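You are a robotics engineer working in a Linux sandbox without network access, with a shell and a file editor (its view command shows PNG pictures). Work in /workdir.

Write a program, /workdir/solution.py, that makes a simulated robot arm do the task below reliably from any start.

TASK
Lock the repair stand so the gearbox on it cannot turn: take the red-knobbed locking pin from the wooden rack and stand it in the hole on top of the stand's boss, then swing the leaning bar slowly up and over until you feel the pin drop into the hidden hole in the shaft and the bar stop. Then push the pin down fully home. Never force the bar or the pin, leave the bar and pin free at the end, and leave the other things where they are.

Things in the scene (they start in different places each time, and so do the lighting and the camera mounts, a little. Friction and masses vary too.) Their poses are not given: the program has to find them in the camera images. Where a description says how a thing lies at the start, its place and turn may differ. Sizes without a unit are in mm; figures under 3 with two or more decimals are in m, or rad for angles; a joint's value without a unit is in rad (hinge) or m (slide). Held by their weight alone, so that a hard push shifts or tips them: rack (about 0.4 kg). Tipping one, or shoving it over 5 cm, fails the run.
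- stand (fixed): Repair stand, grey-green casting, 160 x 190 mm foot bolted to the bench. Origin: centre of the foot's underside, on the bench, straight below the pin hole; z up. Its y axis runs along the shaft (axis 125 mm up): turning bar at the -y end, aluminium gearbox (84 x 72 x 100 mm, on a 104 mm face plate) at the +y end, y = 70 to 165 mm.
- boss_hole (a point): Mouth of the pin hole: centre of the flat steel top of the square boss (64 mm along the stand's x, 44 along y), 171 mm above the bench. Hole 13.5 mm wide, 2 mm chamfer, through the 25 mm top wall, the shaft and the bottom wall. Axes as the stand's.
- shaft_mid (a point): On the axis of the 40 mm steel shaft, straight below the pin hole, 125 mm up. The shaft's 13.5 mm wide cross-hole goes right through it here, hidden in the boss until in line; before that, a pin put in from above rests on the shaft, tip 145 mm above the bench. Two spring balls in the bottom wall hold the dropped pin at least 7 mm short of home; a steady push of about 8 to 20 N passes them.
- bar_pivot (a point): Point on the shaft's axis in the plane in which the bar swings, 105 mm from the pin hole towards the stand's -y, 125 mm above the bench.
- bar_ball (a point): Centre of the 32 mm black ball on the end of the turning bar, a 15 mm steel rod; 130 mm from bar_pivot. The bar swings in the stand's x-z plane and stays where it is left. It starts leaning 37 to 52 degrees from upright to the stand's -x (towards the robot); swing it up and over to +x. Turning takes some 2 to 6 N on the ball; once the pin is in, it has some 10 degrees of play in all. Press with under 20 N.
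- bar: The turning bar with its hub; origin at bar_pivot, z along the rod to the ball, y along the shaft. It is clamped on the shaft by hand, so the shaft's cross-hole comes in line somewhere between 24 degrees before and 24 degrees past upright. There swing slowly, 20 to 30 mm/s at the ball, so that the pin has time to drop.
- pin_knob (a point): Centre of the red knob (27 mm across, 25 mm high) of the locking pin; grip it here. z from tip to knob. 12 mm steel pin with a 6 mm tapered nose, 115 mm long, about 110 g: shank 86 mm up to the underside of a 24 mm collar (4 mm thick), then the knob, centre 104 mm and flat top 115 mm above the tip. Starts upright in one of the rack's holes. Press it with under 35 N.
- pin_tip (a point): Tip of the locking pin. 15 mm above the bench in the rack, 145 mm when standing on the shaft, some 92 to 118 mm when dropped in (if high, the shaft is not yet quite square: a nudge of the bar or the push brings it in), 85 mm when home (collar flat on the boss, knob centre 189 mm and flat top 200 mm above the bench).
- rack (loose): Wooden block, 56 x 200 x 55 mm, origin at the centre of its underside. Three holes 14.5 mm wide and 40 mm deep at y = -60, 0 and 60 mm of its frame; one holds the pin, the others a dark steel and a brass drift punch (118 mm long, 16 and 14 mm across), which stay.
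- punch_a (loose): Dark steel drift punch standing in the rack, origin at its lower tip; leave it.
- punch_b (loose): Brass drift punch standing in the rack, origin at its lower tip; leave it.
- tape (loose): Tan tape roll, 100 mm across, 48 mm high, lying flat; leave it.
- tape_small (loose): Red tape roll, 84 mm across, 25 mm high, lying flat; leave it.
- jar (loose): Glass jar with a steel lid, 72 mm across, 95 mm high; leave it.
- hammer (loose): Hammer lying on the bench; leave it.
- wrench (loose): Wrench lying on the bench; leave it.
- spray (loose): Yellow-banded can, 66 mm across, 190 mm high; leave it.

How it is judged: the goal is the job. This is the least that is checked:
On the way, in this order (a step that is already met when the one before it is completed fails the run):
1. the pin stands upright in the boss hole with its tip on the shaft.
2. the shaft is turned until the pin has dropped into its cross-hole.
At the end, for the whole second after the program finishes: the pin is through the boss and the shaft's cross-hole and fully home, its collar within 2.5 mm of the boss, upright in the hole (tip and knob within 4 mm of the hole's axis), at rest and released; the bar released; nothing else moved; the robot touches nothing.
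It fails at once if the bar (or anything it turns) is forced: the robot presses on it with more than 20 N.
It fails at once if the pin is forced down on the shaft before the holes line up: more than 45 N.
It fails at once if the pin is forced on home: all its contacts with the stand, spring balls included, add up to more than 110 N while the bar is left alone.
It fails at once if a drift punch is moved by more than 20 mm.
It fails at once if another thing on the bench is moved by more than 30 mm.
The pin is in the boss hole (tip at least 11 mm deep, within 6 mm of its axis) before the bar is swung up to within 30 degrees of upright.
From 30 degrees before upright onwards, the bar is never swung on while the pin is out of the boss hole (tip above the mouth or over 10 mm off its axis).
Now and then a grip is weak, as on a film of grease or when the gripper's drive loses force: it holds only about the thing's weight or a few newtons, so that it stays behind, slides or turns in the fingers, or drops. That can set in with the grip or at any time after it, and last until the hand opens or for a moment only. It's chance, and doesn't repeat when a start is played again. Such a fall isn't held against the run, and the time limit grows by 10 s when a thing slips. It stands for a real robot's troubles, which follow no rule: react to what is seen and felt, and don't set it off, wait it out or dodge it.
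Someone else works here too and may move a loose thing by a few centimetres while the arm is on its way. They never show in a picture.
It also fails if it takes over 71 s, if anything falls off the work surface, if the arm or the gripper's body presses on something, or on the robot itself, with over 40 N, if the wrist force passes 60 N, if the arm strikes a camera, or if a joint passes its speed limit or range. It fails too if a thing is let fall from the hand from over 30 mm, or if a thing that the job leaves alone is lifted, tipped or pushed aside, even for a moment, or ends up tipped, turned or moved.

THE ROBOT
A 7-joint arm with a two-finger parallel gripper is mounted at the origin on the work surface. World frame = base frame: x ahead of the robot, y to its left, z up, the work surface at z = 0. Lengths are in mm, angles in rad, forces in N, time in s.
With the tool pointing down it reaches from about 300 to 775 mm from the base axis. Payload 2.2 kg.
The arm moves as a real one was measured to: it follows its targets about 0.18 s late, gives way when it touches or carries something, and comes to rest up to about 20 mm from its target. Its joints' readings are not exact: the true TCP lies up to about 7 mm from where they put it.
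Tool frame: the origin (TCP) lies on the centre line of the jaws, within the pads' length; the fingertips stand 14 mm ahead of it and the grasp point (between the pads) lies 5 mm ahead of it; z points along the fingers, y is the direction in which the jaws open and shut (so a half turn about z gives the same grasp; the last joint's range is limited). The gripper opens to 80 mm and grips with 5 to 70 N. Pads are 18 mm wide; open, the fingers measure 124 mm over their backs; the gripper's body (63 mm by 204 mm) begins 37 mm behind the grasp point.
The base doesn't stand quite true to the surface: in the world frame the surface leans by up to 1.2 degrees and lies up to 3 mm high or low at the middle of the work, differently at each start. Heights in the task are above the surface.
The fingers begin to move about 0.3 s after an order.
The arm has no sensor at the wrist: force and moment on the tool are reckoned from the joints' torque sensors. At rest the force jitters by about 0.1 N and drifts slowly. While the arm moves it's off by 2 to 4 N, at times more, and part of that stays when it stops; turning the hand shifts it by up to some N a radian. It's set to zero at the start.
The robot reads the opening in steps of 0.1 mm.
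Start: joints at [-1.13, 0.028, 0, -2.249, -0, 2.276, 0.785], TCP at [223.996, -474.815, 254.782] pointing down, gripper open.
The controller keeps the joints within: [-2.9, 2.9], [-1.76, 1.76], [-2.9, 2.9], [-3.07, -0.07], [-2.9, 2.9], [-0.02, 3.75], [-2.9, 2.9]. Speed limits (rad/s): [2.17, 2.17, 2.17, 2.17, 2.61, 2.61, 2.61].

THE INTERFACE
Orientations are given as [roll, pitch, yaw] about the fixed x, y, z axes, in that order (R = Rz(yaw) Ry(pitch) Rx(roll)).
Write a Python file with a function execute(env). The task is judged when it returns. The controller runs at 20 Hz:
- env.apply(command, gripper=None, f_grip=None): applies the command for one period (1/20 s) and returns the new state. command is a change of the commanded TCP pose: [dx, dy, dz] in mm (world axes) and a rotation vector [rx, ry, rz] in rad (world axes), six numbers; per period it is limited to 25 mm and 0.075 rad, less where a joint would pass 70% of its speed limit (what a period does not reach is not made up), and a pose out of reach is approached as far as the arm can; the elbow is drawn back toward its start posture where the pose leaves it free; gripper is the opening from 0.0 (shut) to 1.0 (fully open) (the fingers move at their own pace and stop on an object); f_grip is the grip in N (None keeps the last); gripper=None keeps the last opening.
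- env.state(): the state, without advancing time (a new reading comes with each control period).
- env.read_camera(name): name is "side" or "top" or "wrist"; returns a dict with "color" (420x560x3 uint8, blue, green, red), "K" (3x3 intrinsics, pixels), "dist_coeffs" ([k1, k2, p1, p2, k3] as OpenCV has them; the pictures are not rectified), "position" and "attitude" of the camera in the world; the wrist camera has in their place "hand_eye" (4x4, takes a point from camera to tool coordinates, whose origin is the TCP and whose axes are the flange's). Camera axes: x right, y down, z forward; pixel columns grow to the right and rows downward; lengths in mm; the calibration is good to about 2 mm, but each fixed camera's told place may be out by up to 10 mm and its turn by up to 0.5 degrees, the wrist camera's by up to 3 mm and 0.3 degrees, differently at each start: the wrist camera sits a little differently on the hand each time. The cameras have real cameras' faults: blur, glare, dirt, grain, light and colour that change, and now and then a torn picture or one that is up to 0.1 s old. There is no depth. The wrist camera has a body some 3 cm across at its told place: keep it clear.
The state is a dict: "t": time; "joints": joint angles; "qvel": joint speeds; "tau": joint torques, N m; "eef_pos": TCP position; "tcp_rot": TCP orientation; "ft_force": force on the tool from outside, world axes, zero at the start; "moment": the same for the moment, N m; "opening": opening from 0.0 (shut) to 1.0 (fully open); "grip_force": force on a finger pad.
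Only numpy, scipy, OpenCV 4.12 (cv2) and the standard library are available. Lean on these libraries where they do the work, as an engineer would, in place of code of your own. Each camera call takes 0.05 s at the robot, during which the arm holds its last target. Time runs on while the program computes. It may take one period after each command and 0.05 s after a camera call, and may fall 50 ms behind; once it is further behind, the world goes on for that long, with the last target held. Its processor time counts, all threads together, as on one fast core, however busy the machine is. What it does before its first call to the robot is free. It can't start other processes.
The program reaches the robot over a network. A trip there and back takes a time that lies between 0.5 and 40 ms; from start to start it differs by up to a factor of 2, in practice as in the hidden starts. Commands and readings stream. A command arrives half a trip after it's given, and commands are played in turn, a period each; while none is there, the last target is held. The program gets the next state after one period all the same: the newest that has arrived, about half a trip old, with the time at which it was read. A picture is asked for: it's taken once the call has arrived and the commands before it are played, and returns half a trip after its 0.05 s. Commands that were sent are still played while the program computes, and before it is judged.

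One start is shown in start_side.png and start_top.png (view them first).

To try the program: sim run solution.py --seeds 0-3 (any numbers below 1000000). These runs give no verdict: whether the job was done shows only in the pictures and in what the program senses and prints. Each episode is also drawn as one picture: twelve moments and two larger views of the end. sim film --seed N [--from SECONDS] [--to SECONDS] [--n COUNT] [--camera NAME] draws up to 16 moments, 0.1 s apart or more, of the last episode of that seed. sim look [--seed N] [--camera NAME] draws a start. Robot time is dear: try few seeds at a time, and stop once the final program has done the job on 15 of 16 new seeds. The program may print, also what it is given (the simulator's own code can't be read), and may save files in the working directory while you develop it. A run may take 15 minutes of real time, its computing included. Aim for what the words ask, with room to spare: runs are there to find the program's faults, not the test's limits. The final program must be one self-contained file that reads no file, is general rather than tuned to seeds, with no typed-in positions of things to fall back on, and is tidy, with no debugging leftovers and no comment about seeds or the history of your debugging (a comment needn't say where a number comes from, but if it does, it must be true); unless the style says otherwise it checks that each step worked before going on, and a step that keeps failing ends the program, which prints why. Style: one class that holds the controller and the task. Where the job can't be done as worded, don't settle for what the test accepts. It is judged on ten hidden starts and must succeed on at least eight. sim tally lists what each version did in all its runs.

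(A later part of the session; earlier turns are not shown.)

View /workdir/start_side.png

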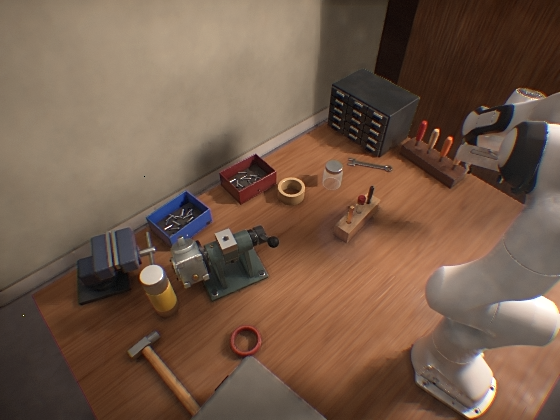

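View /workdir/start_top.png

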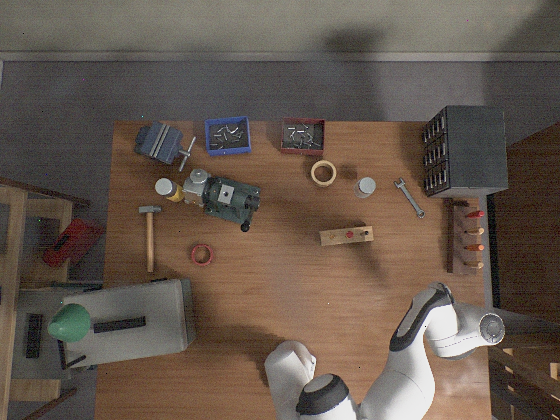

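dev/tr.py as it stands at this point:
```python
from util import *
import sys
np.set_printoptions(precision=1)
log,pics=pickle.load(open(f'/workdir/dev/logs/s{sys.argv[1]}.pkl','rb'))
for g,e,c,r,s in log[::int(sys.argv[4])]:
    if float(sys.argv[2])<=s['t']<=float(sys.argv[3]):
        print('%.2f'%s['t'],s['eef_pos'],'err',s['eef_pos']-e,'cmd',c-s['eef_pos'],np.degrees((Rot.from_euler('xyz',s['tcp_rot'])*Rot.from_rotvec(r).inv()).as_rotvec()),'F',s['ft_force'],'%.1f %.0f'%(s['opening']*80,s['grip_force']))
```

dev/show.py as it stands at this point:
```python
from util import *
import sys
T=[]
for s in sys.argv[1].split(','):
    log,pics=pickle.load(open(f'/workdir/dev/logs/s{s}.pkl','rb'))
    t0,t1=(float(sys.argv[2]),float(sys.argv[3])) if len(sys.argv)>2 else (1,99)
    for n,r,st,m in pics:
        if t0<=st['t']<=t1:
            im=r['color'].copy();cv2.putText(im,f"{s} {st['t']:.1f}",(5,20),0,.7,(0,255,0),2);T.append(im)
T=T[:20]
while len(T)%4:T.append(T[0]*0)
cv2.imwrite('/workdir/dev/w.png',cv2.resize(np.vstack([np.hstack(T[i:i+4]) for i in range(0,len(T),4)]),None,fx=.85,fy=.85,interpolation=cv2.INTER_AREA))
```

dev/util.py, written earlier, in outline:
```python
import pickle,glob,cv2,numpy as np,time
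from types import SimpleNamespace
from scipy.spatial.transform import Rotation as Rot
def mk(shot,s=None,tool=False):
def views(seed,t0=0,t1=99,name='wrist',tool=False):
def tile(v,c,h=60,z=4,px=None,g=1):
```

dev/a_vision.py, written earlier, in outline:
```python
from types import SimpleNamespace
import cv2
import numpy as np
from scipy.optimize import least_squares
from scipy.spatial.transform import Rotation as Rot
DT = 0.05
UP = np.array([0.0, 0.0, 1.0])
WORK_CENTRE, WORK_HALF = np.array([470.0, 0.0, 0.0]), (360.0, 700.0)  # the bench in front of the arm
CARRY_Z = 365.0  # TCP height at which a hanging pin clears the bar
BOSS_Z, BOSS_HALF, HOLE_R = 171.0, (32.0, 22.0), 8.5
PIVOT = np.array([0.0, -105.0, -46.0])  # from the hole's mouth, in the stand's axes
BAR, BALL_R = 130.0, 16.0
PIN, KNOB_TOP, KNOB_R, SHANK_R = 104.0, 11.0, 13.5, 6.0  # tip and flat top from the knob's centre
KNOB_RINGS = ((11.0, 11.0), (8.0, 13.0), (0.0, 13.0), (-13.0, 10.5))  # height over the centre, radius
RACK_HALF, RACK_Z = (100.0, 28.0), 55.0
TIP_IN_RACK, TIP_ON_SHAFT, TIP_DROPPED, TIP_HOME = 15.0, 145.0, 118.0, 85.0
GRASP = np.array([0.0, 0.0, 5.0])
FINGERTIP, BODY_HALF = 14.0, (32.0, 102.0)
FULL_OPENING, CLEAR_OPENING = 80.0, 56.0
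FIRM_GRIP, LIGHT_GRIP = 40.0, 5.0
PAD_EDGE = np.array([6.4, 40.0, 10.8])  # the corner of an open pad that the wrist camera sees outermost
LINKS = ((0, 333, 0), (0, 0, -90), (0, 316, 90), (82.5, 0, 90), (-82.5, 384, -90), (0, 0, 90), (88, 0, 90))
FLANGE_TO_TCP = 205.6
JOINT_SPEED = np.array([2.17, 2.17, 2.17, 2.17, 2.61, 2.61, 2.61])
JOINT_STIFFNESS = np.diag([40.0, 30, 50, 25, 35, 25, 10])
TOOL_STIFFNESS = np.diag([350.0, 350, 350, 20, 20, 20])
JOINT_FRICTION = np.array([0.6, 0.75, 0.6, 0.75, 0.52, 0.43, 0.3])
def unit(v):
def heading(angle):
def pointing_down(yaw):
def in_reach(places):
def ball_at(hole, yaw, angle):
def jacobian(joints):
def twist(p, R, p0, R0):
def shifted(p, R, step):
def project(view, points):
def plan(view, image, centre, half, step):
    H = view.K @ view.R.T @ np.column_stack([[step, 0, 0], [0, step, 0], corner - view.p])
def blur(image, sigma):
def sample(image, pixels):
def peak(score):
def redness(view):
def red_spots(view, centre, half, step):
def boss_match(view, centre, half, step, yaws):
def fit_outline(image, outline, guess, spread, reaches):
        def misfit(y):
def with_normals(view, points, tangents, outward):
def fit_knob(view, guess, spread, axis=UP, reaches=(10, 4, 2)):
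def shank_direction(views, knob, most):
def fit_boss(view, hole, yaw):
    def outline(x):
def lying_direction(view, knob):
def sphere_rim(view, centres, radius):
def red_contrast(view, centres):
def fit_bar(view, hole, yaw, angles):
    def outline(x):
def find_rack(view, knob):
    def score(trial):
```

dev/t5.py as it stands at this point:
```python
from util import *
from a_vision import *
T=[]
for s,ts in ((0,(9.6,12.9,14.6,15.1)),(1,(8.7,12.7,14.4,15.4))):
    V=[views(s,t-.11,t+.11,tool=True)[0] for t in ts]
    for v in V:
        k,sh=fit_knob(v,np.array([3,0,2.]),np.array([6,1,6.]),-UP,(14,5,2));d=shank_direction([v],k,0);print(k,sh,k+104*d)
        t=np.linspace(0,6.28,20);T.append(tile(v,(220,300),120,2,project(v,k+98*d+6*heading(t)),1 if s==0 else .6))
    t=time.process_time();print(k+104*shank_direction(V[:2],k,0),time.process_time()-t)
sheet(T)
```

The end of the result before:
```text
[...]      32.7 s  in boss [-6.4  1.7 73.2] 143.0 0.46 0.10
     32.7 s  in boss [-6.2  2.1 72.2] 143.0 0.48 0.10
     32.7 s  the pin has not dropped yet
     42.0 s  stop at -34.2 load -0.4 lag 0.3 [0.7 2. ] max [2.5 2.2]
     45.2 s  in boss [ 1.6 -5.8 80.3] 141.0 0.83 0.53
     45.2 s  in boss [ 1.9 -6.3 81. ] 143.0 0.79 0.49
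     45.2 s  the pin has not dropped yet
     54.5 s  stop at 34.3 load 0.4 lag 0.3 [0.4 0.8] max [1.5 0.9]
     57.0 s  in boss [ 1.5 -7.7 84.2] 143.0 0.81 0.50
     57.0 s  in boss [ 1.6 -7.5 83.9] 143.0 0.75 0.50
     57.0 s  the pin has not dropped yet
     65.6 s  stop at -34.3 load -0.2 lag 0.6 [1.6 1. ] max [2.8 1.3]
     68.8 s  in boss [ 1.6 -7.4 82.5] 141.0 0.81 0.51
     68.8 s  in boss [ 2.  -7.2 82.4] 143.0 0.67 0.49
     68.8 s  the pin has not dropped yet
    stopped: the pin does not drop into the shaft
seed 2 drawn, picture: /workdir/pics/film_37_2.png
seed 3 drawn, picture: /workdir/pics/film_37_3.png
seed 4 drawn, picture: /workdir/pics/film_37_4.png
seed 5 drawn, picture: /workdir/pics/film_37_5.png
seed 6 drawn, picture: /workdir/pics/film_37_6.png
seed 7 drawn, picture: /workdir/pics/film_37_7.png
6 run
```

```bash
cd /workdir/dev; python3 tr.py 7 21.5 33 5; python3 show.py 7 17 46; cat > t7.py <<'E'
from util import *
import sys
for s in sys.argv[1].split(','):
    log,_=pickle.load(open(f'logs/s{s}.pkl','rb'))
    v=np.array([l[4]['qvel'] for l in log])/[2.17,2.17,2.17,2.17,2.61,2.61,2.61];q=np.array([l[4]['joints'] for l in log])
    i,j=np.unravel_index(abs(v).argmax(),v.shape);print(s,log[i][4]['t'].__round__(1),j+1,v[i,j].round(2),'q',q.min(0),q.max(0),'mingrip',min([l[4]['grip_force'] for l in log if 24<l[4]['opening']*80<26.7][3:-3] or [0]).__round__(1))
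E
python3 t7.py 2,3,4,5,6,7; sim film --seed 7 --from 22 --to 30 --n 12
```

View /workdir/dev/w.png

```text
21.68 [513.2 167.5 258.5] err [ 3.8  2.4 23. ] cmd [-15.4  -8.3 -38.6] [0.1 2.7 0.9] F [-0.3  0.4 -0.1] 56.0 0
21.93 [512.3 169.5 257.6] err [ 2.9  4.4 22.1] cmd [-15.  -12.6 -38.6] [0.4 2.6 0.9] F [ 1.4 -0.2  0.8] 56.0 0
22.18 [512.2 167.9 256.1] err [ 2.8  2.8 20.6] cmd [-15.8 -11.4 -37.5] [0.6 2.6 0.6] F [-0.2 -1.  -0.7] 56.0 0
22.43 [511.7 168.4 254.9] err [ 2.3  3.3 19.4] cmd [-15.9 -12.9 -36.9] [0.8 2.5 0.6] F [ 0.3 -0.9  1.4] 56.0 0
22.73 [512.9 167.7 253.9] err [ 1.   2.6 17.4] cmd [ -3.6 -12.2 -28.6] [0.8 2.5 0.5] F [ 1.  -0.7  0.1] 56.0 0
22.98 [520.9 165.1 258.8] err [-1.6  0.6 17.1] cmd [ -2.3 -10.5 -25.5] [-0.1  0.3 -0.2] F [-4.  -1.4  2.4] 56.0 1
23.23 [527.9 163.7 263.6] err [-3.4  0.7 15.2] cmd [  2.  -14.  -22.5] [-0.6  0.3 -1. ] F [-4.3 -1.3  0.4] 56.0 2
23.48 [542.1 158.1 276.9] err [ 1.4 -3.3 22.5] cmd [ -5.1  -5.8 -37.5] [ 1.8 -0.1 -0.3] F [-1.3 -2.6  0.1] 56.0 0
23.73 [547.  163.3 276.6] err [-0.5  2.9 18.5] cmd [ -4.5 -13.3 -35.5] [ 0.6 -0.5 -0.4] F [ 1.8 -1.6  0.4] 56.0 0
23.98 [552.2 160.7 276.4] err [-0.8  1.3 15.8] cmd [ -3.6 -12.8 -31.8] [-0.4 -0.2 -0.4] F [-1.5 -0.5 -0.8] 56.0 0
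24.23 [558.6 157.6 280.6] err [ 0.1 -0.8 17.6] cmd [ -4.9  -9.1 -36.3] [ 0.1 -0.2 -0.3] F [-0.8 -0.1  0.8] 56.0 0
24.48 [563.1 158.2 280.9] err [-0.9  0.7 15.9] cmd [ -3.  -11.2 -35.7] [ 0.  -0.4 -0.3] F [-0.9 -3.6  0.1] 56.0 0
24.73 [569.4 156.7 281.6] err [-0.3  0.1 14.9] cmd [ -3.3 -10.7 -35.8] [-0.2 -0.5 -0.3] F [-0.3 -2.6  1.4] 56.0 0
24.98 [575.2 155.5 282.5] err [-0.2 -0.2 14.2] cmd [ -3.2 -10.1 -36.5] [-0.2 -0.6 -0.2] F [ 1.4 -1.8  2.8] 56.0 0
25.23 [581.  154.7 282.9] err [-0.3  0.  13.3] cmd [ -2.9 -10.4 -36.9] [-0.2 -0.6 -0.2] F [-0.6 -0.8  1.5] 56.0 0
25.48 [587.  153.6 282.9] err [-0.1 -0.1 12.4] cmd [ -2.9 -10.2 -37.1] [-0.2 -0.6 -0.2] F [-0.1 -1.6  3.4] 56.0 0
25.73 [593.  152.6 282.8] err [-0.1 -0.1 11.5] cmd [ -2.9 -10.1 -37.4] [-0.2 -0.6 -0.1] F [-0.  -1.6  0.8] 56.0 0
25.98 [599.  151.6 282.3] err [ 0.  -0.1 10.6] cmd [ -2.9 -10.2 -37.7] [-0.2 -0.6 -0.1] F [-0.7 -0.3  0.4] 56.0 0
26.23 [605.1 150.6 281.7] err [ 0.1 -0.1  9.7] cmd [ -3.  -10.2 -37.9] [-0.2 -0.5 -0.1] F [-1.   0.6 -1.5] 56.0 0
26.48 [611.1 149.6 280.7] err [ 0.2 -0.   8.8] cmd [ -3.1 -10.2 -38.1] [-0.2 -0.4 -0.1] F [ 0.3 -0.5  1. ] 56.0 0
26.73 [617.1 148.6 279.6] err [ 0.2 -0.   7.9] cmd [ -3.2 -10.3 -38.3] [-0.1 -0.3 -0.1] F [ 0.5 -0.9 -0.2] 56.0 0
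26.98 [623.1 147.6 278.2] err [ 0.3 -0.   7. ] cmd [ -3.4 -10.3 -38.5] [-0.1 -0.2 -0.1] F [-0.1 -1.9 -0.7] 56.0 0
27.23 [629.  146.7 276.5] err [0.3 0.  6.1] cmd [ -3.5 -10.3 -38.6] [-0.1 -0.2 -0.1] F [ 0.9 -2.2  0.2] 56.0 0
27.48 [634.9 145.7 274.6] err [0.3 0.  5.2] cmd [ -3.6 -10.4 -38.8] [-0.1 -0.1 -0.1] F [-0.4 -1.  -0.1] 56.0 0
27.73 [640.7 144.7 272.5] err [0.3 0.  4.3] cmd [ -3.8 -10.4 -39. ] [-0.1 -0.1 -0. ] F [ 0.9 -2.3  0.4] 56.0 0
27.98 [646.4 143.8 270.1] err [0.3 0.  3.5] cmd [ -3.9 -10.4 -39.2] [-0.1 -0.1 -0. ] F [ 1.  -2.2  1.1] 56.0 0
28.23 [652.  142.8 267.5] err [0.3 0.  2.7] cmd [ -4.1 -10.4 -39.2] [-0.1 -0.  -0. ] F [-0.1 -0.1  0.8] 56.0 0
28.48 [657.6 141.8 264.9] err [ 0.3 -0.   2.2] cmd [ -4.2 -10.4 -38.8] [-0.1 -0.  -0. ] F [-0.  -2.   0.8] 56.0 0
28.73 [663.  140.9 262.8] err [0.3 0.  2.3] cmd [ -4.4 -10.4 -39.2] [-0.1 -0.  -0. ] F [-0.2  0.4 -0.6] 56.0 0
28.98 [668.3 140.  260.2] err [ 0.2 -0.   2.3] cmd [ -4.5 -10.4 -39.4] [-0.1  0.  -0. ] F [ 0.3 -1.1  0.8] 56.0 0
29.23 [673.6 139.1 257.3] err [ 0.2 -0.   2.2] cmd [ -4.7 -10.4 -39.5] [-0.1  0.  -0. ] F [-0.7 -0.4 -0.2] 56.0 0
29.48 [678.7 138.3 254.2] err [ 0.3 -0.   2.2] cmd [ -4.8 -10.4 -39.8] [-0. -0. -0.] F [ 1.2 -0.1 -0.6] 56.0 0
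29.73 [679.9 139.2 258.7] err [0.1 1.1 5.1] cmd [-15.9 -10.   -9.9] [0.3 1.2 0.2] F [ 0.3 -1.4 -1. ] 56.0 0
29.98 [680.1 138.1 281.9] err [ 2.5 -0.2 27.2] cmd [-26.4  -8.7 -39.6] [0.6 0.9 0.3] F [1.4 0.  1.3] 56.0 0
30.23 [672.5 142.1 279.1] err [ 2.4  2.7 17.6] cmd [-21.4 -13.5 -12.2] [0.3 1.4 0.3] F [-0.5  1.3 -0.5] 56.0 0
30.48 [669.2 140.7 303.3] err [-0.7  1.2 14.3] cmd [-19.1 -11.7  -6.8] [0.  0.9 0. ] F [-1.1  0.5  0.5] 56.0 0
30.73 [668.2 140.6 328.3] err [-1.4  0.7 19.7] cmd [-20.3   2.9 -37.3] [ 1.2  0.3 -0.8] F [ 0.3 -0.3 -0.1] 56.0 0
30.98 [661.4 164.1 327.3] err [ 2.6  1.  18.8] cmd [-36.4  22.4 -37.9] [ 0.8  0.5 -1.7] F [ 0.6 -2.5  1. ] 45.2 0
31.23 [637.1 216.3 323.2] err [-0.7  8.7 16.6] cmd [-31.5   8.1 -36. ] [-0.3  1.  -1.4] F [-0.4 -0.2  1.2] 20.6 0
31.48 [620.2 250.4 319.3] err [-0.1  5.3 14.4] cmd [-19.8 -13.1 -34.3] [-0.6  0.5 -0.2] F [-1.2 -0.  -0.8] 0.7 0
31.73 [617.2 252.2 318.2] err [ 0.8 -1.2 13.6] cmd [-17.  -11.7 -35.4] [-0.3  0.6 -0.2] F [-0.1 -1.2  0.7] 0.4 0
31.98 [617.3 252.  317.5] err [ 1.  -1.6 13. ] cmd [-16.1  -8.9 -39. ] [-0.2  0.5 -0.2] F [-0.5 -1.1  1. ] 0.4 0
32.23 [617.3 254.1 315. ] err [ 1.   0.6 10.4] cmd [-16.1 -12.  -36.8] [-0.2  0.5 -0. ] F [0.9 0.  1.9] 0.4 0
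32.48 [617.6 253.3 314.3] err [ 1.3 -0.3  9.7] cmd [-17.  -10.9 -36.9] [-0.2  0.3 -0.1] F [-0.   0.9  0.4] 0.4 0
32.83 [617.2 253.7 313. ] err [0.9 0.1 8.4] cmd [-13.4 -16.5 -36.8] [-0.3  0.2  0.1] F [ 0.5 -0.6  0.6] 0.4 0
2 21.6 1 -0.68 q [-1.13 -0.21 -0.03 -2.59 -0.2   1.89  0.79] [ 0.33  0.45  1.2  -1.62  0.    2.87  2.88] mingrip 40.0
3 26.0 4 -0.46 q [-1.13 -0.16 -0.06 -2.56 -0.17  1.79  0.79] [ 0.27  0.73  0.27 -1.28  0.01  2.84  2.66] mingrip 39.9
4 1.4 7 0.5 q [-1.13 -0.26 -0.03 -2.73 -0.31  1.94  0.79] [ 0.14  0.46  0.24 -1.77  0.    2.98  2.81] mingrip 40.0
5 19.4 4 -0.47 q [-1.13 -0.33 -0.05 -2.72 -0.18  1.98  0.79] [ 0.12  0.22  0.31 -1.96  0.06  2.85  2.71] mingrip 40.0
6 20.4 5 0.51 q [-1.13  0.03 -0.05 -2.43 -0.14  1.81  0.79] [ 0.07  0.67  0.16 -1.35  0.35  3.04  2.51] mingrip 40.0
7 21.1 1 -0.71 q [-2.15 -0.89  0.   -2.42 -0.2   1.71  0.79] [ 0.36  0.43  2.1  -1.44  0.84  2.69  2.87] mingrip 0.0
picture: /workdir/dev/pics/part_0_7.png
```

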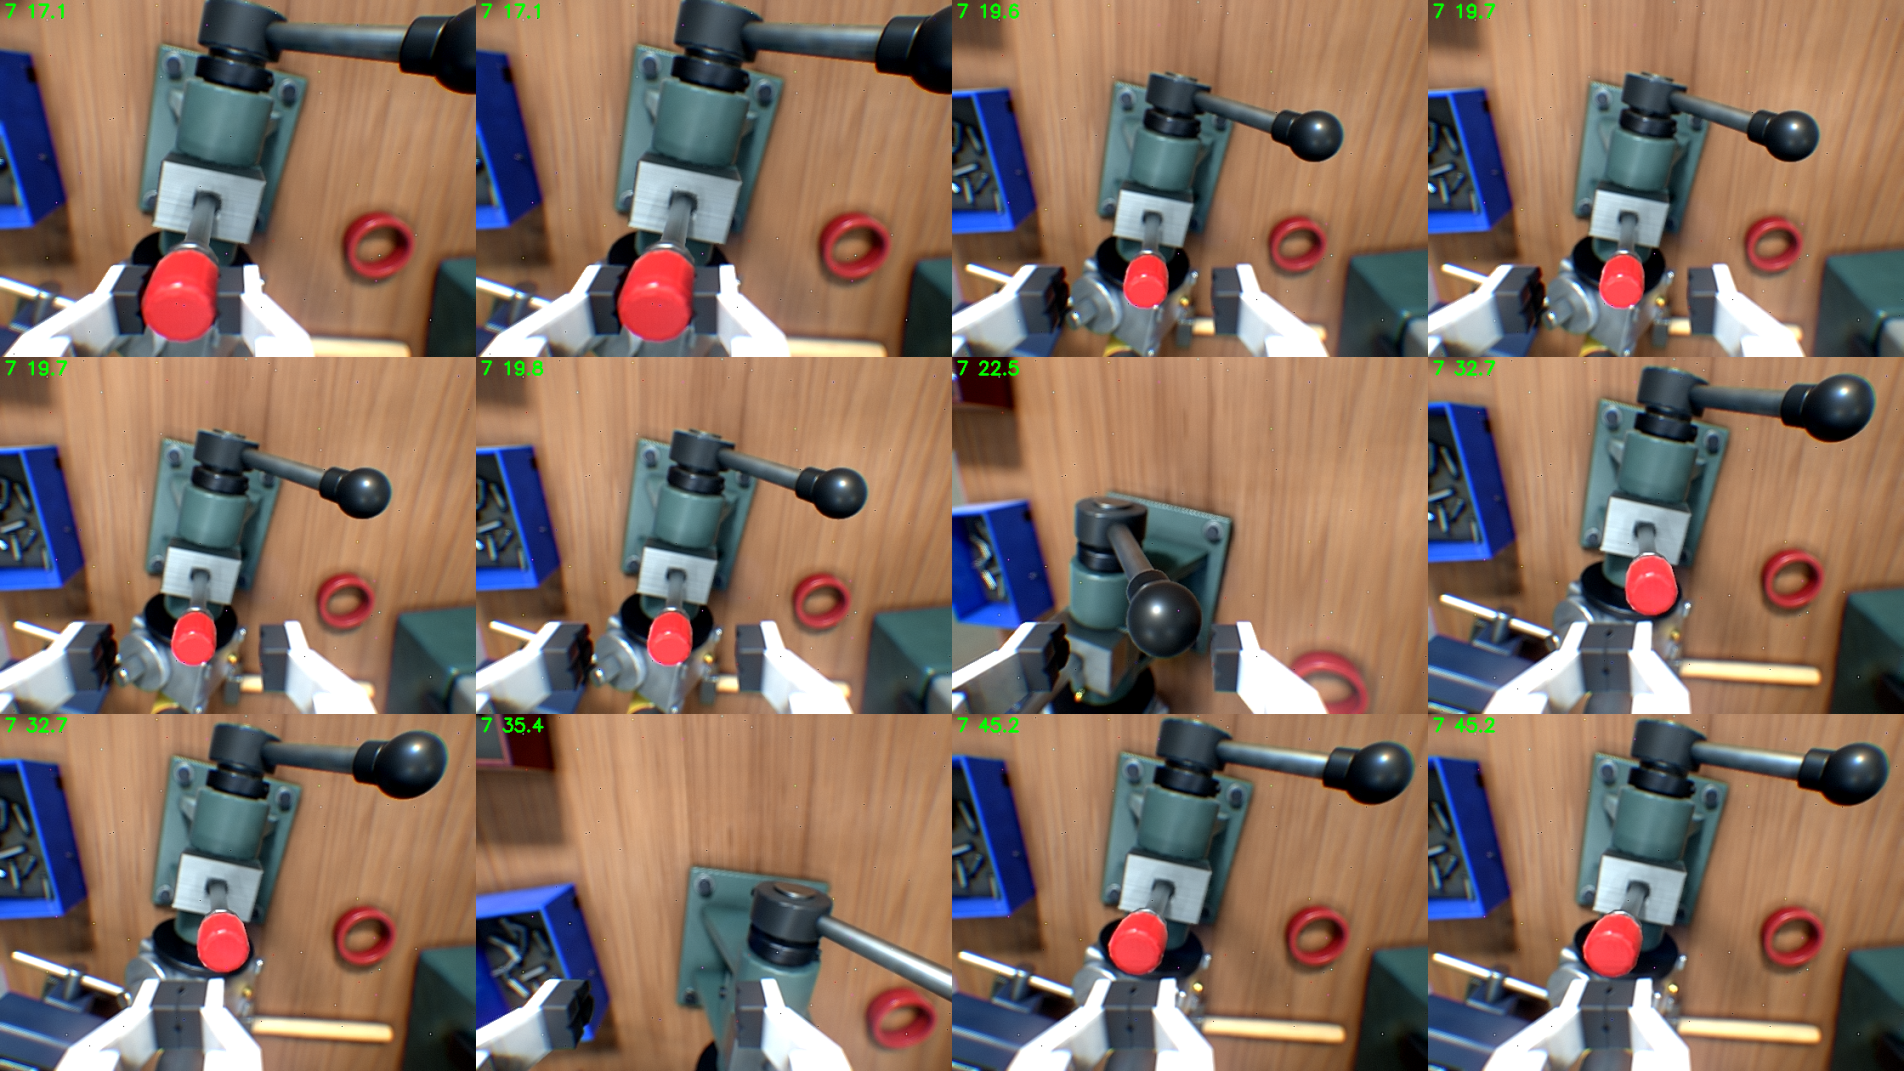

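```bash
cd /workdir/dev; cat > t5.py <<'E'
from util import *
from a_vision import *
import sys
T=[]
for s,t0,t1,k in ((3,8.5,13.7,(.3,.3,4.8)),(5,8.5,12.4,(-.6,.3,4.7))):
    V=views(s,t0,t1,tool=True);k=np.array(k)
    print([ (k+104*shank_direction([v],k,12)).round(1) for v in V])
    d=shank_direction(V[:-3],k,12);print(k+104*d)
    for v in V[:7]+views(s,15.7,16.2,tool=True)[:1]:
        t=np.linspace(0,6.28,20);T.append(tile(v,(240,235),60,4,project(v,k+98*d+6*heading(t))))
sheet(T)
E
python3 t5.py
```

View /workdir/dev/w.png

```text
[array([ -0.6,  -2.4, 108.8]), array([ -1.5,  -2.4, 108.7]), array([ -0.6,  -2.4, 108.8]), array([ -0.6,  -2.4, 108.8]), array([  0.3,  -2.4, 108.8]), array([  3.9,  -1.5, 108.7]), array([  0.3,  -1.5, 108.8]), array([ -0.6,  -2.4, 108.8]), array([ -0.6,  -2.4, 108.8]), array([ -0.6,  -2.4, 108.8])]
[ -1.52  -2.42 108.75]
[array([ -2.4,   0.3, 108.7]), array([ -3.3,   0.3, 108.7]), array([ -1.5,   0.3, 108.7]), array([ -3.3,   0.3, 108.7]), array([ -1.5,   1.2, 108.7]), array([ -2.4,   0.3, 108.7]), array([ -3.3,   0.3, 108.7])]
[ -3.32   0.3  108.66]
```

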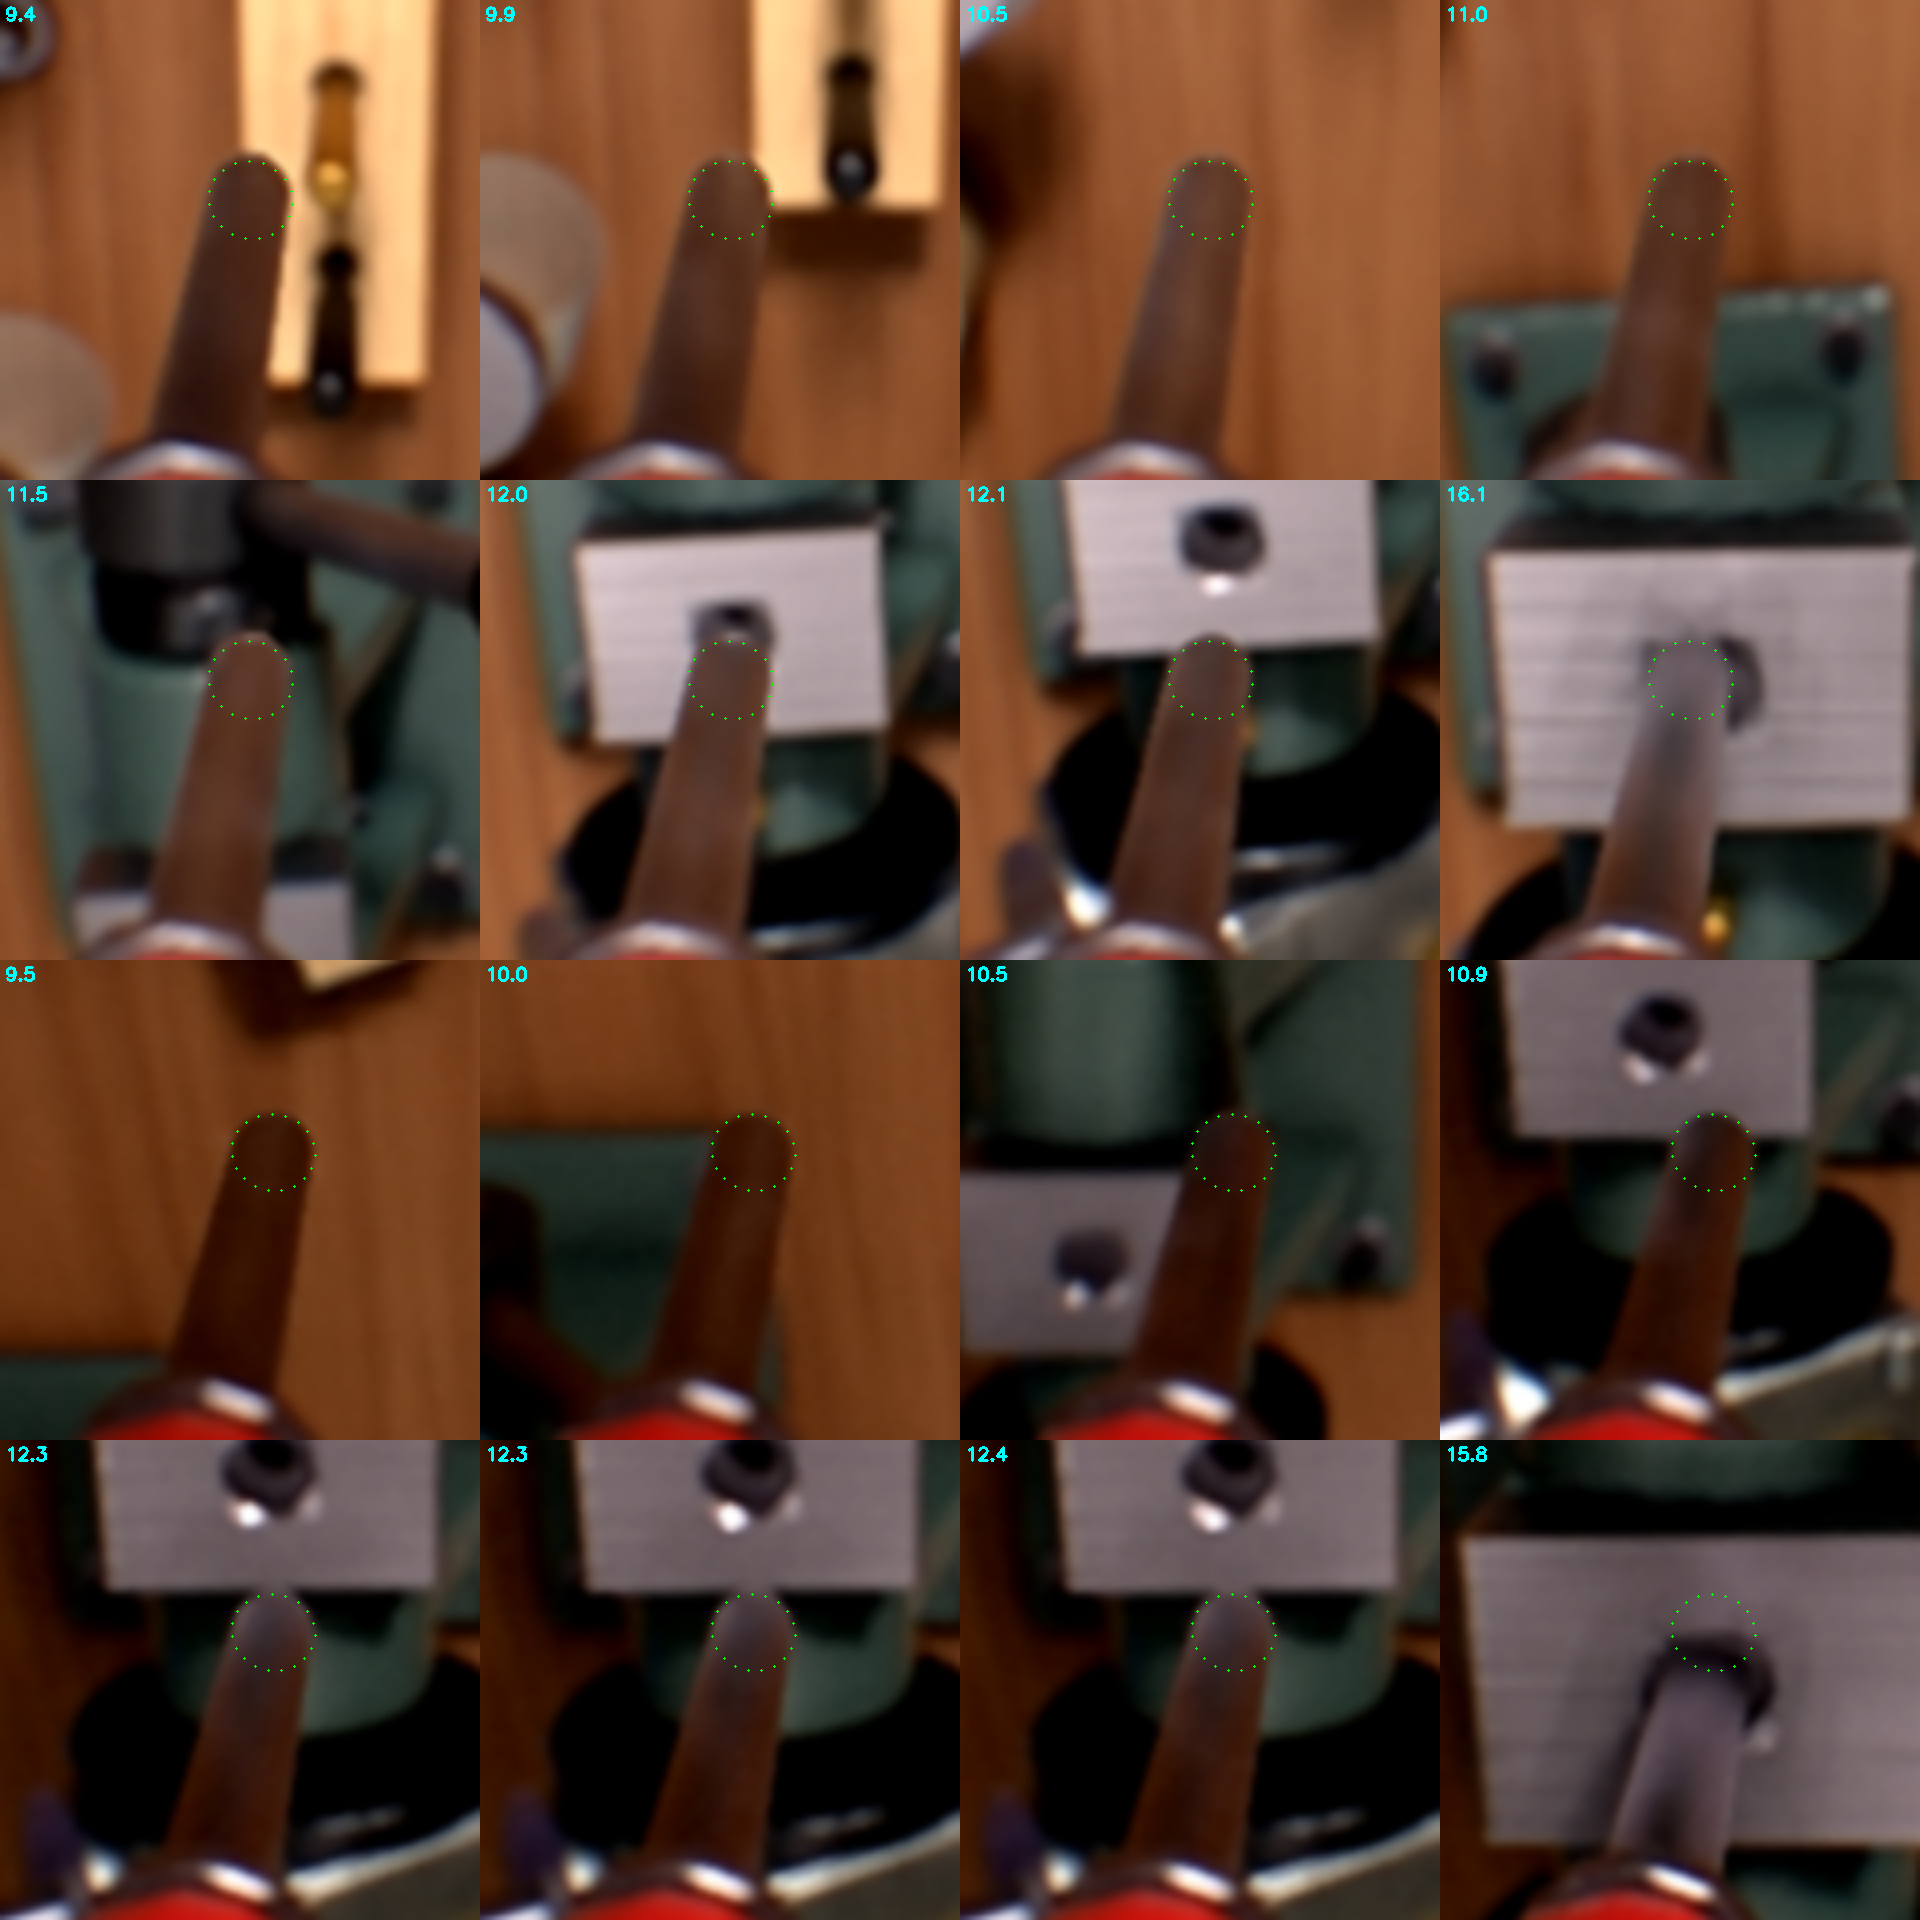

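```bash
cd /workdir/dev; python3 tr.py 3 13.4 16.1 1 | cut -c1-130; for s in 2 4 5 6 7; do python3 tr.py $s 13 17.5 1 | awk -F'[][]' '{split($2,a," "); if (a[3]<288 && a[3]>283) print}' | head -2; done
```

```text
13.43 [602.1 124.1 334.9] err [ 0.1 -1.9 -0.1] cmd [-1.4  0.7 10.5] [-0.4 -0.2 -0.2] F [-0.  -1.2 -4. ] 25.9 40
13.47 [602.1 124.2 335.1] err [ 0.1 -1.8  0.1] cmd [-1.1  0.5 10.1] [-0.4 -0.2 -0.3] F [-0.1 -1.1 -3.6] 25.9 40
13.53 [602.1 124.3 335.2] err [ 0.1 -1.7  0.2] cmd [-0.7  0.3 10. ] [-0.3 -0.2 -0.3] F [ 0.4 -0.4 -3.7] 25.9 40
13.78 [602.1 124.1 335. ] err [ 0.1 -1.9  0. ] cmd [-0.2  0.8  7.9] [-0.2 -0.1 -0.6] F [ 0.3 -0.4 -3.7] 25.9 40
13.83 [602.1 124.1 335. ] err [ 0.1 -1.9  0. ] cmd [-0.1  1.2  2.4] [-0.2 -0.1 -0.8] F [ 0.6 -0.3 -3.6] 25.9 40
13.88 [602.1 124.1 335. ] err [ 0.1 -1.9 -0. ] cmd [-0.1  1.6 -3. ] [-0.  -0.1 -1.1] F [ 0.6 -0.2 -3.6] 25.9 40
13.93 [602.  124.3 334.8] err [-0.  -1.8  0.4] cmd [ 0.3  1.9 -7.8] [ 0.1 -0.1 -1.5] F [ 0.5  0.1 -2.8] 25.9 40
13.98 [601.8 124.7 334.1] err [-0.4 -1.5  1.4] cmd [  1.    1.9 -12.7] [ 0.2 -0.1 -1.7] F [ 0.3 -1.  -2.9] 25.9 40
14.03 [601.5 125.4 332.2] err [-0.8 -1.   2.6] cmd [  1.7   1.6 -16.7] [ 0.3 -0.1 -1.9] F [-0.8 -0.8 -3.1] 25.9 40
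14.08 [601.4 126.5 329. ] err [-1.2 -0.3  3.5] cmd [  2.3   0.7 -19.2] [ 0.5 -0.1 -2. ] F [-0.6  0.1 -3. ] 25.9 40
14.13 [601.4 127.7 324.6] err [-1.5  0.5  3.9] cmd [  2.8  -0.4 -19.5] [ 0.6 -0.1 -2. ] F [-0.9 -1.5 -3. ] 25.9 40
14.18 [601.5 128.8 319.3] err [-1.7  1.2  3.7] cmd [  3.1  -1.7 -17.3] [ 0.7 -0.1 -1.8] F [ 0.6 -1.5 -1.3] 25.9 40
14.23 [601.7 129.6 313.3] err [-1.7  1.5  2.8] cmd [  3.   -2.8 -12.5] [ 0.6 -0.  -1.5] F [-0.3 -1.2 -4.9] 25.9 40
14.28 [602.1 130.  307.4] err [-1.6  1.6  1.4] cmd [ 3.  -3.5 -6.2] [ 0.5  0.  -1.2] F [ 0.3 -2.7 -4.6] 25.9 40
14.33 [602.5 130.2 302.2] err [-1.4  1.4 -0.3] cmd [ 2.9 -3.7 -0.3] [ 0.4  0.1 -0.9] F [ 1.7 -1.3 -3.4] 25.9 40
14.38 [603.  130.1 298.2] err [-1.1  1.2 -2.2] cmd [ 2.8 -3.7  4.6] [ 0.3  0.2 -0.7] F [ 0.6 -3.1 -3.9] 25.9 40
14.43 [603.4 129.9 295.7] err [-0.7  0.9 -3.7] cmd [ 2.4 -3.4  8.3] [ 0.2  0.3 -0.6] F [ 0.6 -2.9 -3.8] 25.9 40
14.48 [603.7 129.5 294.6] err [-0.4  0.5 -4.3] cmd [ 1.8 -3.1 10.8] [ 0.2  0.3 -0.5] F [-0.8 -0.2 -4.3] 25.9 40
14.53 [603.8 129.1 294.5] err [-0.3  0.1 -4.2] cmd [ 1.3 -2.6 12. ] [ 0.2  0.3 -0.4] F [-1.3 -0.  -2.7] 25.9 40
14.58 [604.  128.9 294.7] err [-0.2 -0.2 -3.9] cmd [ 0.9 -2.2 12.6] [ 0.1  0.3 -0.4] F [-2.6 -0.5 -3.3] 25.9 40
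14.63 [604.  128.7 294.9] err [-0.2 -0.3 -3.7] cmd [ 0.5 -1.9 13. ] [ 0.1  0.3 -0.3] F [-3.2 -0.6 -4.6] 25.9 40
14.68 [604.  128.8 295.3] err [-0.1 -0.3 -3.3] cmd [ 0.2 -1.9 13.3] [ 0.1  0.2 -0.3] F [-2.3  0.1 -4.5] 25.9 40
14.73 [604.  128.9 295.8] err [-0.1 -0.2 -2.8] cmd [ 0.  -2.  13.3] [ 0.1  0.2 -0.3] F [-2.6 -0.1 -3.8] 25.9 40
14.78 [604.  129.1 296.4] err [-0.1  0.  -2.2] cmd [-0.1 -2.3 13. ] [ 0.   0.1 -0.3] F [-2.2 -1.3 -4.5] 25.9 40
14.83 [604.  129.3 297. ] err [-0.1  0.2 -1.6] cmd [-0.2 -2.6 12.6] [ 0.   0.  -0.2] F [-1.2 -2.1 -3.8] 25.9 40
14.88 [604.  129.5 297.7] err [-0.1  0.4 -0.9] cmd [-0.2 -2.9 12. ] [-0.  -0.  -0.2] F [-1.1 -1.  -3.3] 25.9 40
14.93 [604.  129.5 298.2] err [-0.1  0.5 -0.3] cmd [-0.2 -3.1 11.3] [-0.  -0.1 -0.2] F [-1.  -1.3 -3.8] 25.9 40
14.98 [604.1 129.5 298.7] err [-0.1  0.5  0.1] cmd [-0.1 -3.2 10.8] [-0.  -0.1 -0.2] F [-1.7 -1.3 -3.6] 25.9 40
15.03 [604.1 129.4 298.9] err [-0.1  0.4  0.3] cmd [ 0.  -3.1 10.4] [-0.1 -0.2 -0.2] F [-2.  -2.1 -4.4] 25.9 40
15.08 [604.1 129.2 299. ] err [-0.   0.2  0.4] cmd [ 0.1 -2.9 10.2] [-0.1 -0.2 -0.1] F [-2.1 -2.6 -4.5] 25.9 40
15.13 [604.2 129.  298.9] err [ 0.  -0.1  0.3] cmd [ 0.3 -2.5  7.1] [-0.1 -0.2 -0.1] F [-1.4 -2.5 -4.1] 25.9 40
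15.18 [604.2 128.7 298.9] err [ 0.1 -0.4  0.3] cmd [ 0.3 -2.1  4. ] [-0.2 -0.2 -0.1] F [-0.5 -2.  -3.7] 25.9 40
15.23 [604.3 128.4 298.9] err [ 0.1 -0.6  0.3] cmd [-0.1 -1.7  1.5] [-0.2 -0.2 -0.1] F [-0.7 -2.2 -2.6] 25.9 40
15.28 [604.3 128.2 298.8] err [ 0.2 -0.9  1. ] cmd [-0.  -1.3 -0.4] [-0.2 -0.2 -0.1] F [-0.4 -1.5 -2.9] 25.9 40
15.33 [604.2 128.  298.6] err [ 0.1 -1.1  1.9] cmd [ 0.  -0.9 -1.9] [-0.2 -0.1 -0.1] F [-0.4 -1.7 -2.8] 25.9 40
15.38 [604.  127.8 298. ] err [-0.2 -1.2  2.6] cmd [ 0.3 -0.6 -3.3] [-0.3 -0.1 -0.1] F [ 0.1 -1.9 -2.6] 25.9 40
15.43 [603.8 127.8 297.1] err [-0.4 -1.3  3. ] cmd [ 0.6 -0.4 -4.2] [-0.3 -0.1 -0.1] F [ 0.6 -3.5 -3.4] 25.9 40
15.48 [603.6 127.8 295.7] err [-0.5 -1.3  3. ] cmd [ 0.9 -0.3 -4.6] [-0.3 -0.1 -0.1] F [ 0.8 -1.9 -4.2] 25.9 40
15.53 [603.5 127.8 294.1] err [-0.6 -1.2  2.7] cmd [ 1.1 -0.3 -4.5] [-0.3 -0.1 -0.1] F [ 0.3 -2.5 -4. ] 25.9 40
15.58 [603.5 127.9 292.2] err [-0.6 -1.2  2.2] cmd [ 1.1 -0.2 -4.1] [-0.3 -0.1 -0.1] F [-0.4 -0.8 -3.6] 25.9 40
15.63 [603.6 127.9 290.2] err [-0.6 -1.1  1.6] cmd [ 1.1 -0.2 -3.4] [-0.3 -0.1 -0. ] F [ 1.4 -0.3 -1.2] 25.9 40
15.68 [603.7 127.9 288.2] err [-0.5 -1.2  1. ] cmd [ 0.9 -0.2 -2.6] [-0.3 -0.1 -0. ] F [ 2.3 -0.6 -2.5] 25.9 40
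15.73 [603.8 127.8 286.3] err [-0.3 -1.2  0.5] cmd [ 0.8 -0.  -1.9] [-0.3 -0.1 -0. ] F [ 2.9 -1.8 -2.6] 25.9 40
15.78 [604.2 127.8 285.2] err [-0.  -1.2  0.9] cmd [ 0.4  0.1 -2. ] [-0.3 -0.1 -0. ] F [ 1.9 -1.6  2.5] 25.9 40
15.83 [604.4 127.9 285.3] err [ 0.2 -1.2  2.4] cmd [-0.   0.2 -3.7] [-0.3 -0.2 -0. ] F [ 1.4 -2.5  2.9] 25.9 40
15.88 [604.4 128.  285.3] err [0.  0.1 0. ] cmd [ 0.3 -3.7  9.6] [-0.3 -0.2 -0. ] F [ 0.7 -2.4  2.2] 25.9 40
15.93 [604.5 127.9 285.3] err [0.1 0.1 0. ] cmd [ 0.5 -3.8  9.7] [-0.3 -0.2 -0. ] F [ 0.8 -2.2  2.8] 25.9 40
15.98 [604.6 127.4 285.5] err [ 0.2 -0.5  0.2] cmd [ 0.5 -3.4  9.5] [-0.3 -0.2 -0.1] F [ 1.5 -2.7 -0.9] 25.9 40
16.03 [604.8 126.5 285.6] err [ 0.4 -1.4  0.3] cmd [ 0.4 -2.2  9.4] [-0.3 -0.2 -0.2] F [ 0.1 -2.1 -3.1] 25.9 40
16.04 [612.3 172.  286.8] err [-0.3 -0.1 -0.1] cmd [ 0.7 -0.3 -1.5] [-0.1  0.  -0. ] F [-1.2 -1.4  0.3] 25.8 40
16.09 [612.4 171.7 285. ] err [-0.2 -0.3 -0.6] cmd [ 0.6 -0.  -0.8] [-0.2  0.  -0. ] F [-0.8 -0.6 -0.4] 25.8 40
14.99 [609.   44.4 286.7] err [-1.6 -1.   1.2] cmd [ 1.8 -1.2 -2.6] [-0.2  0.1 -0.3] F [ 1.3  2.7 -1. ] 25.9 40
15.04 [609.2  44.4 285.2] err [-1.5 -1.   1.1] cmd [ 1.7 -1.1 -2.5] [-0.2  0.1 -0.3] F [ 1.6  0.9 -1.1] 25.9 40
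14.38 [565.5  39.6 286.9] err [-0.3 -0.3 -0.1] cmd [ 1.2 -0.8 -2.8] [-0.1  0.1  0. ] F [ 2.3 -0.  -1.6] 25.9 40
14.43 [565.7  39.6 285.2] err [-0.1 -0.3 -0.4] cmd [ 0.9 -0.8 -2.3] [-0.1  0.1  0. ] F [ 2.2 -1.1 -1.3] 25.9 40
13.66 [702.4  -5.2 287.2] err [-0.2 -1.5 -6.1] cmd [ 0.7  2.  13.3] [-0.2  0.3  0.2] F [ 0.1 -2.1 -0.7] 25.9 40
13.71 [702.5  -5.  287.3] err [-0.2 -1.3 -5.8] cmd [ 0.2  1.9 14.5] [-0.2  0.3  0.2] F [ 0.5 -2.4 -0.6] 25.9 40
15.80 [617.4 254.6 286.8] err [ 0.3 -0.6 -0.5] cmd [-0.1  0.4 -0.8] [-0.2 -0.  -0.1] F [-1.5  1.2 -0.7] 25.9 40
15.85 [617.2 254.8 285.5] err [ 0.1 -0.3 -0.3] cmd [ 0.1  0.1 -0.9] [-0.2  0.  -0.1] F [-2.   1.6  2.9] 25.9 40
```

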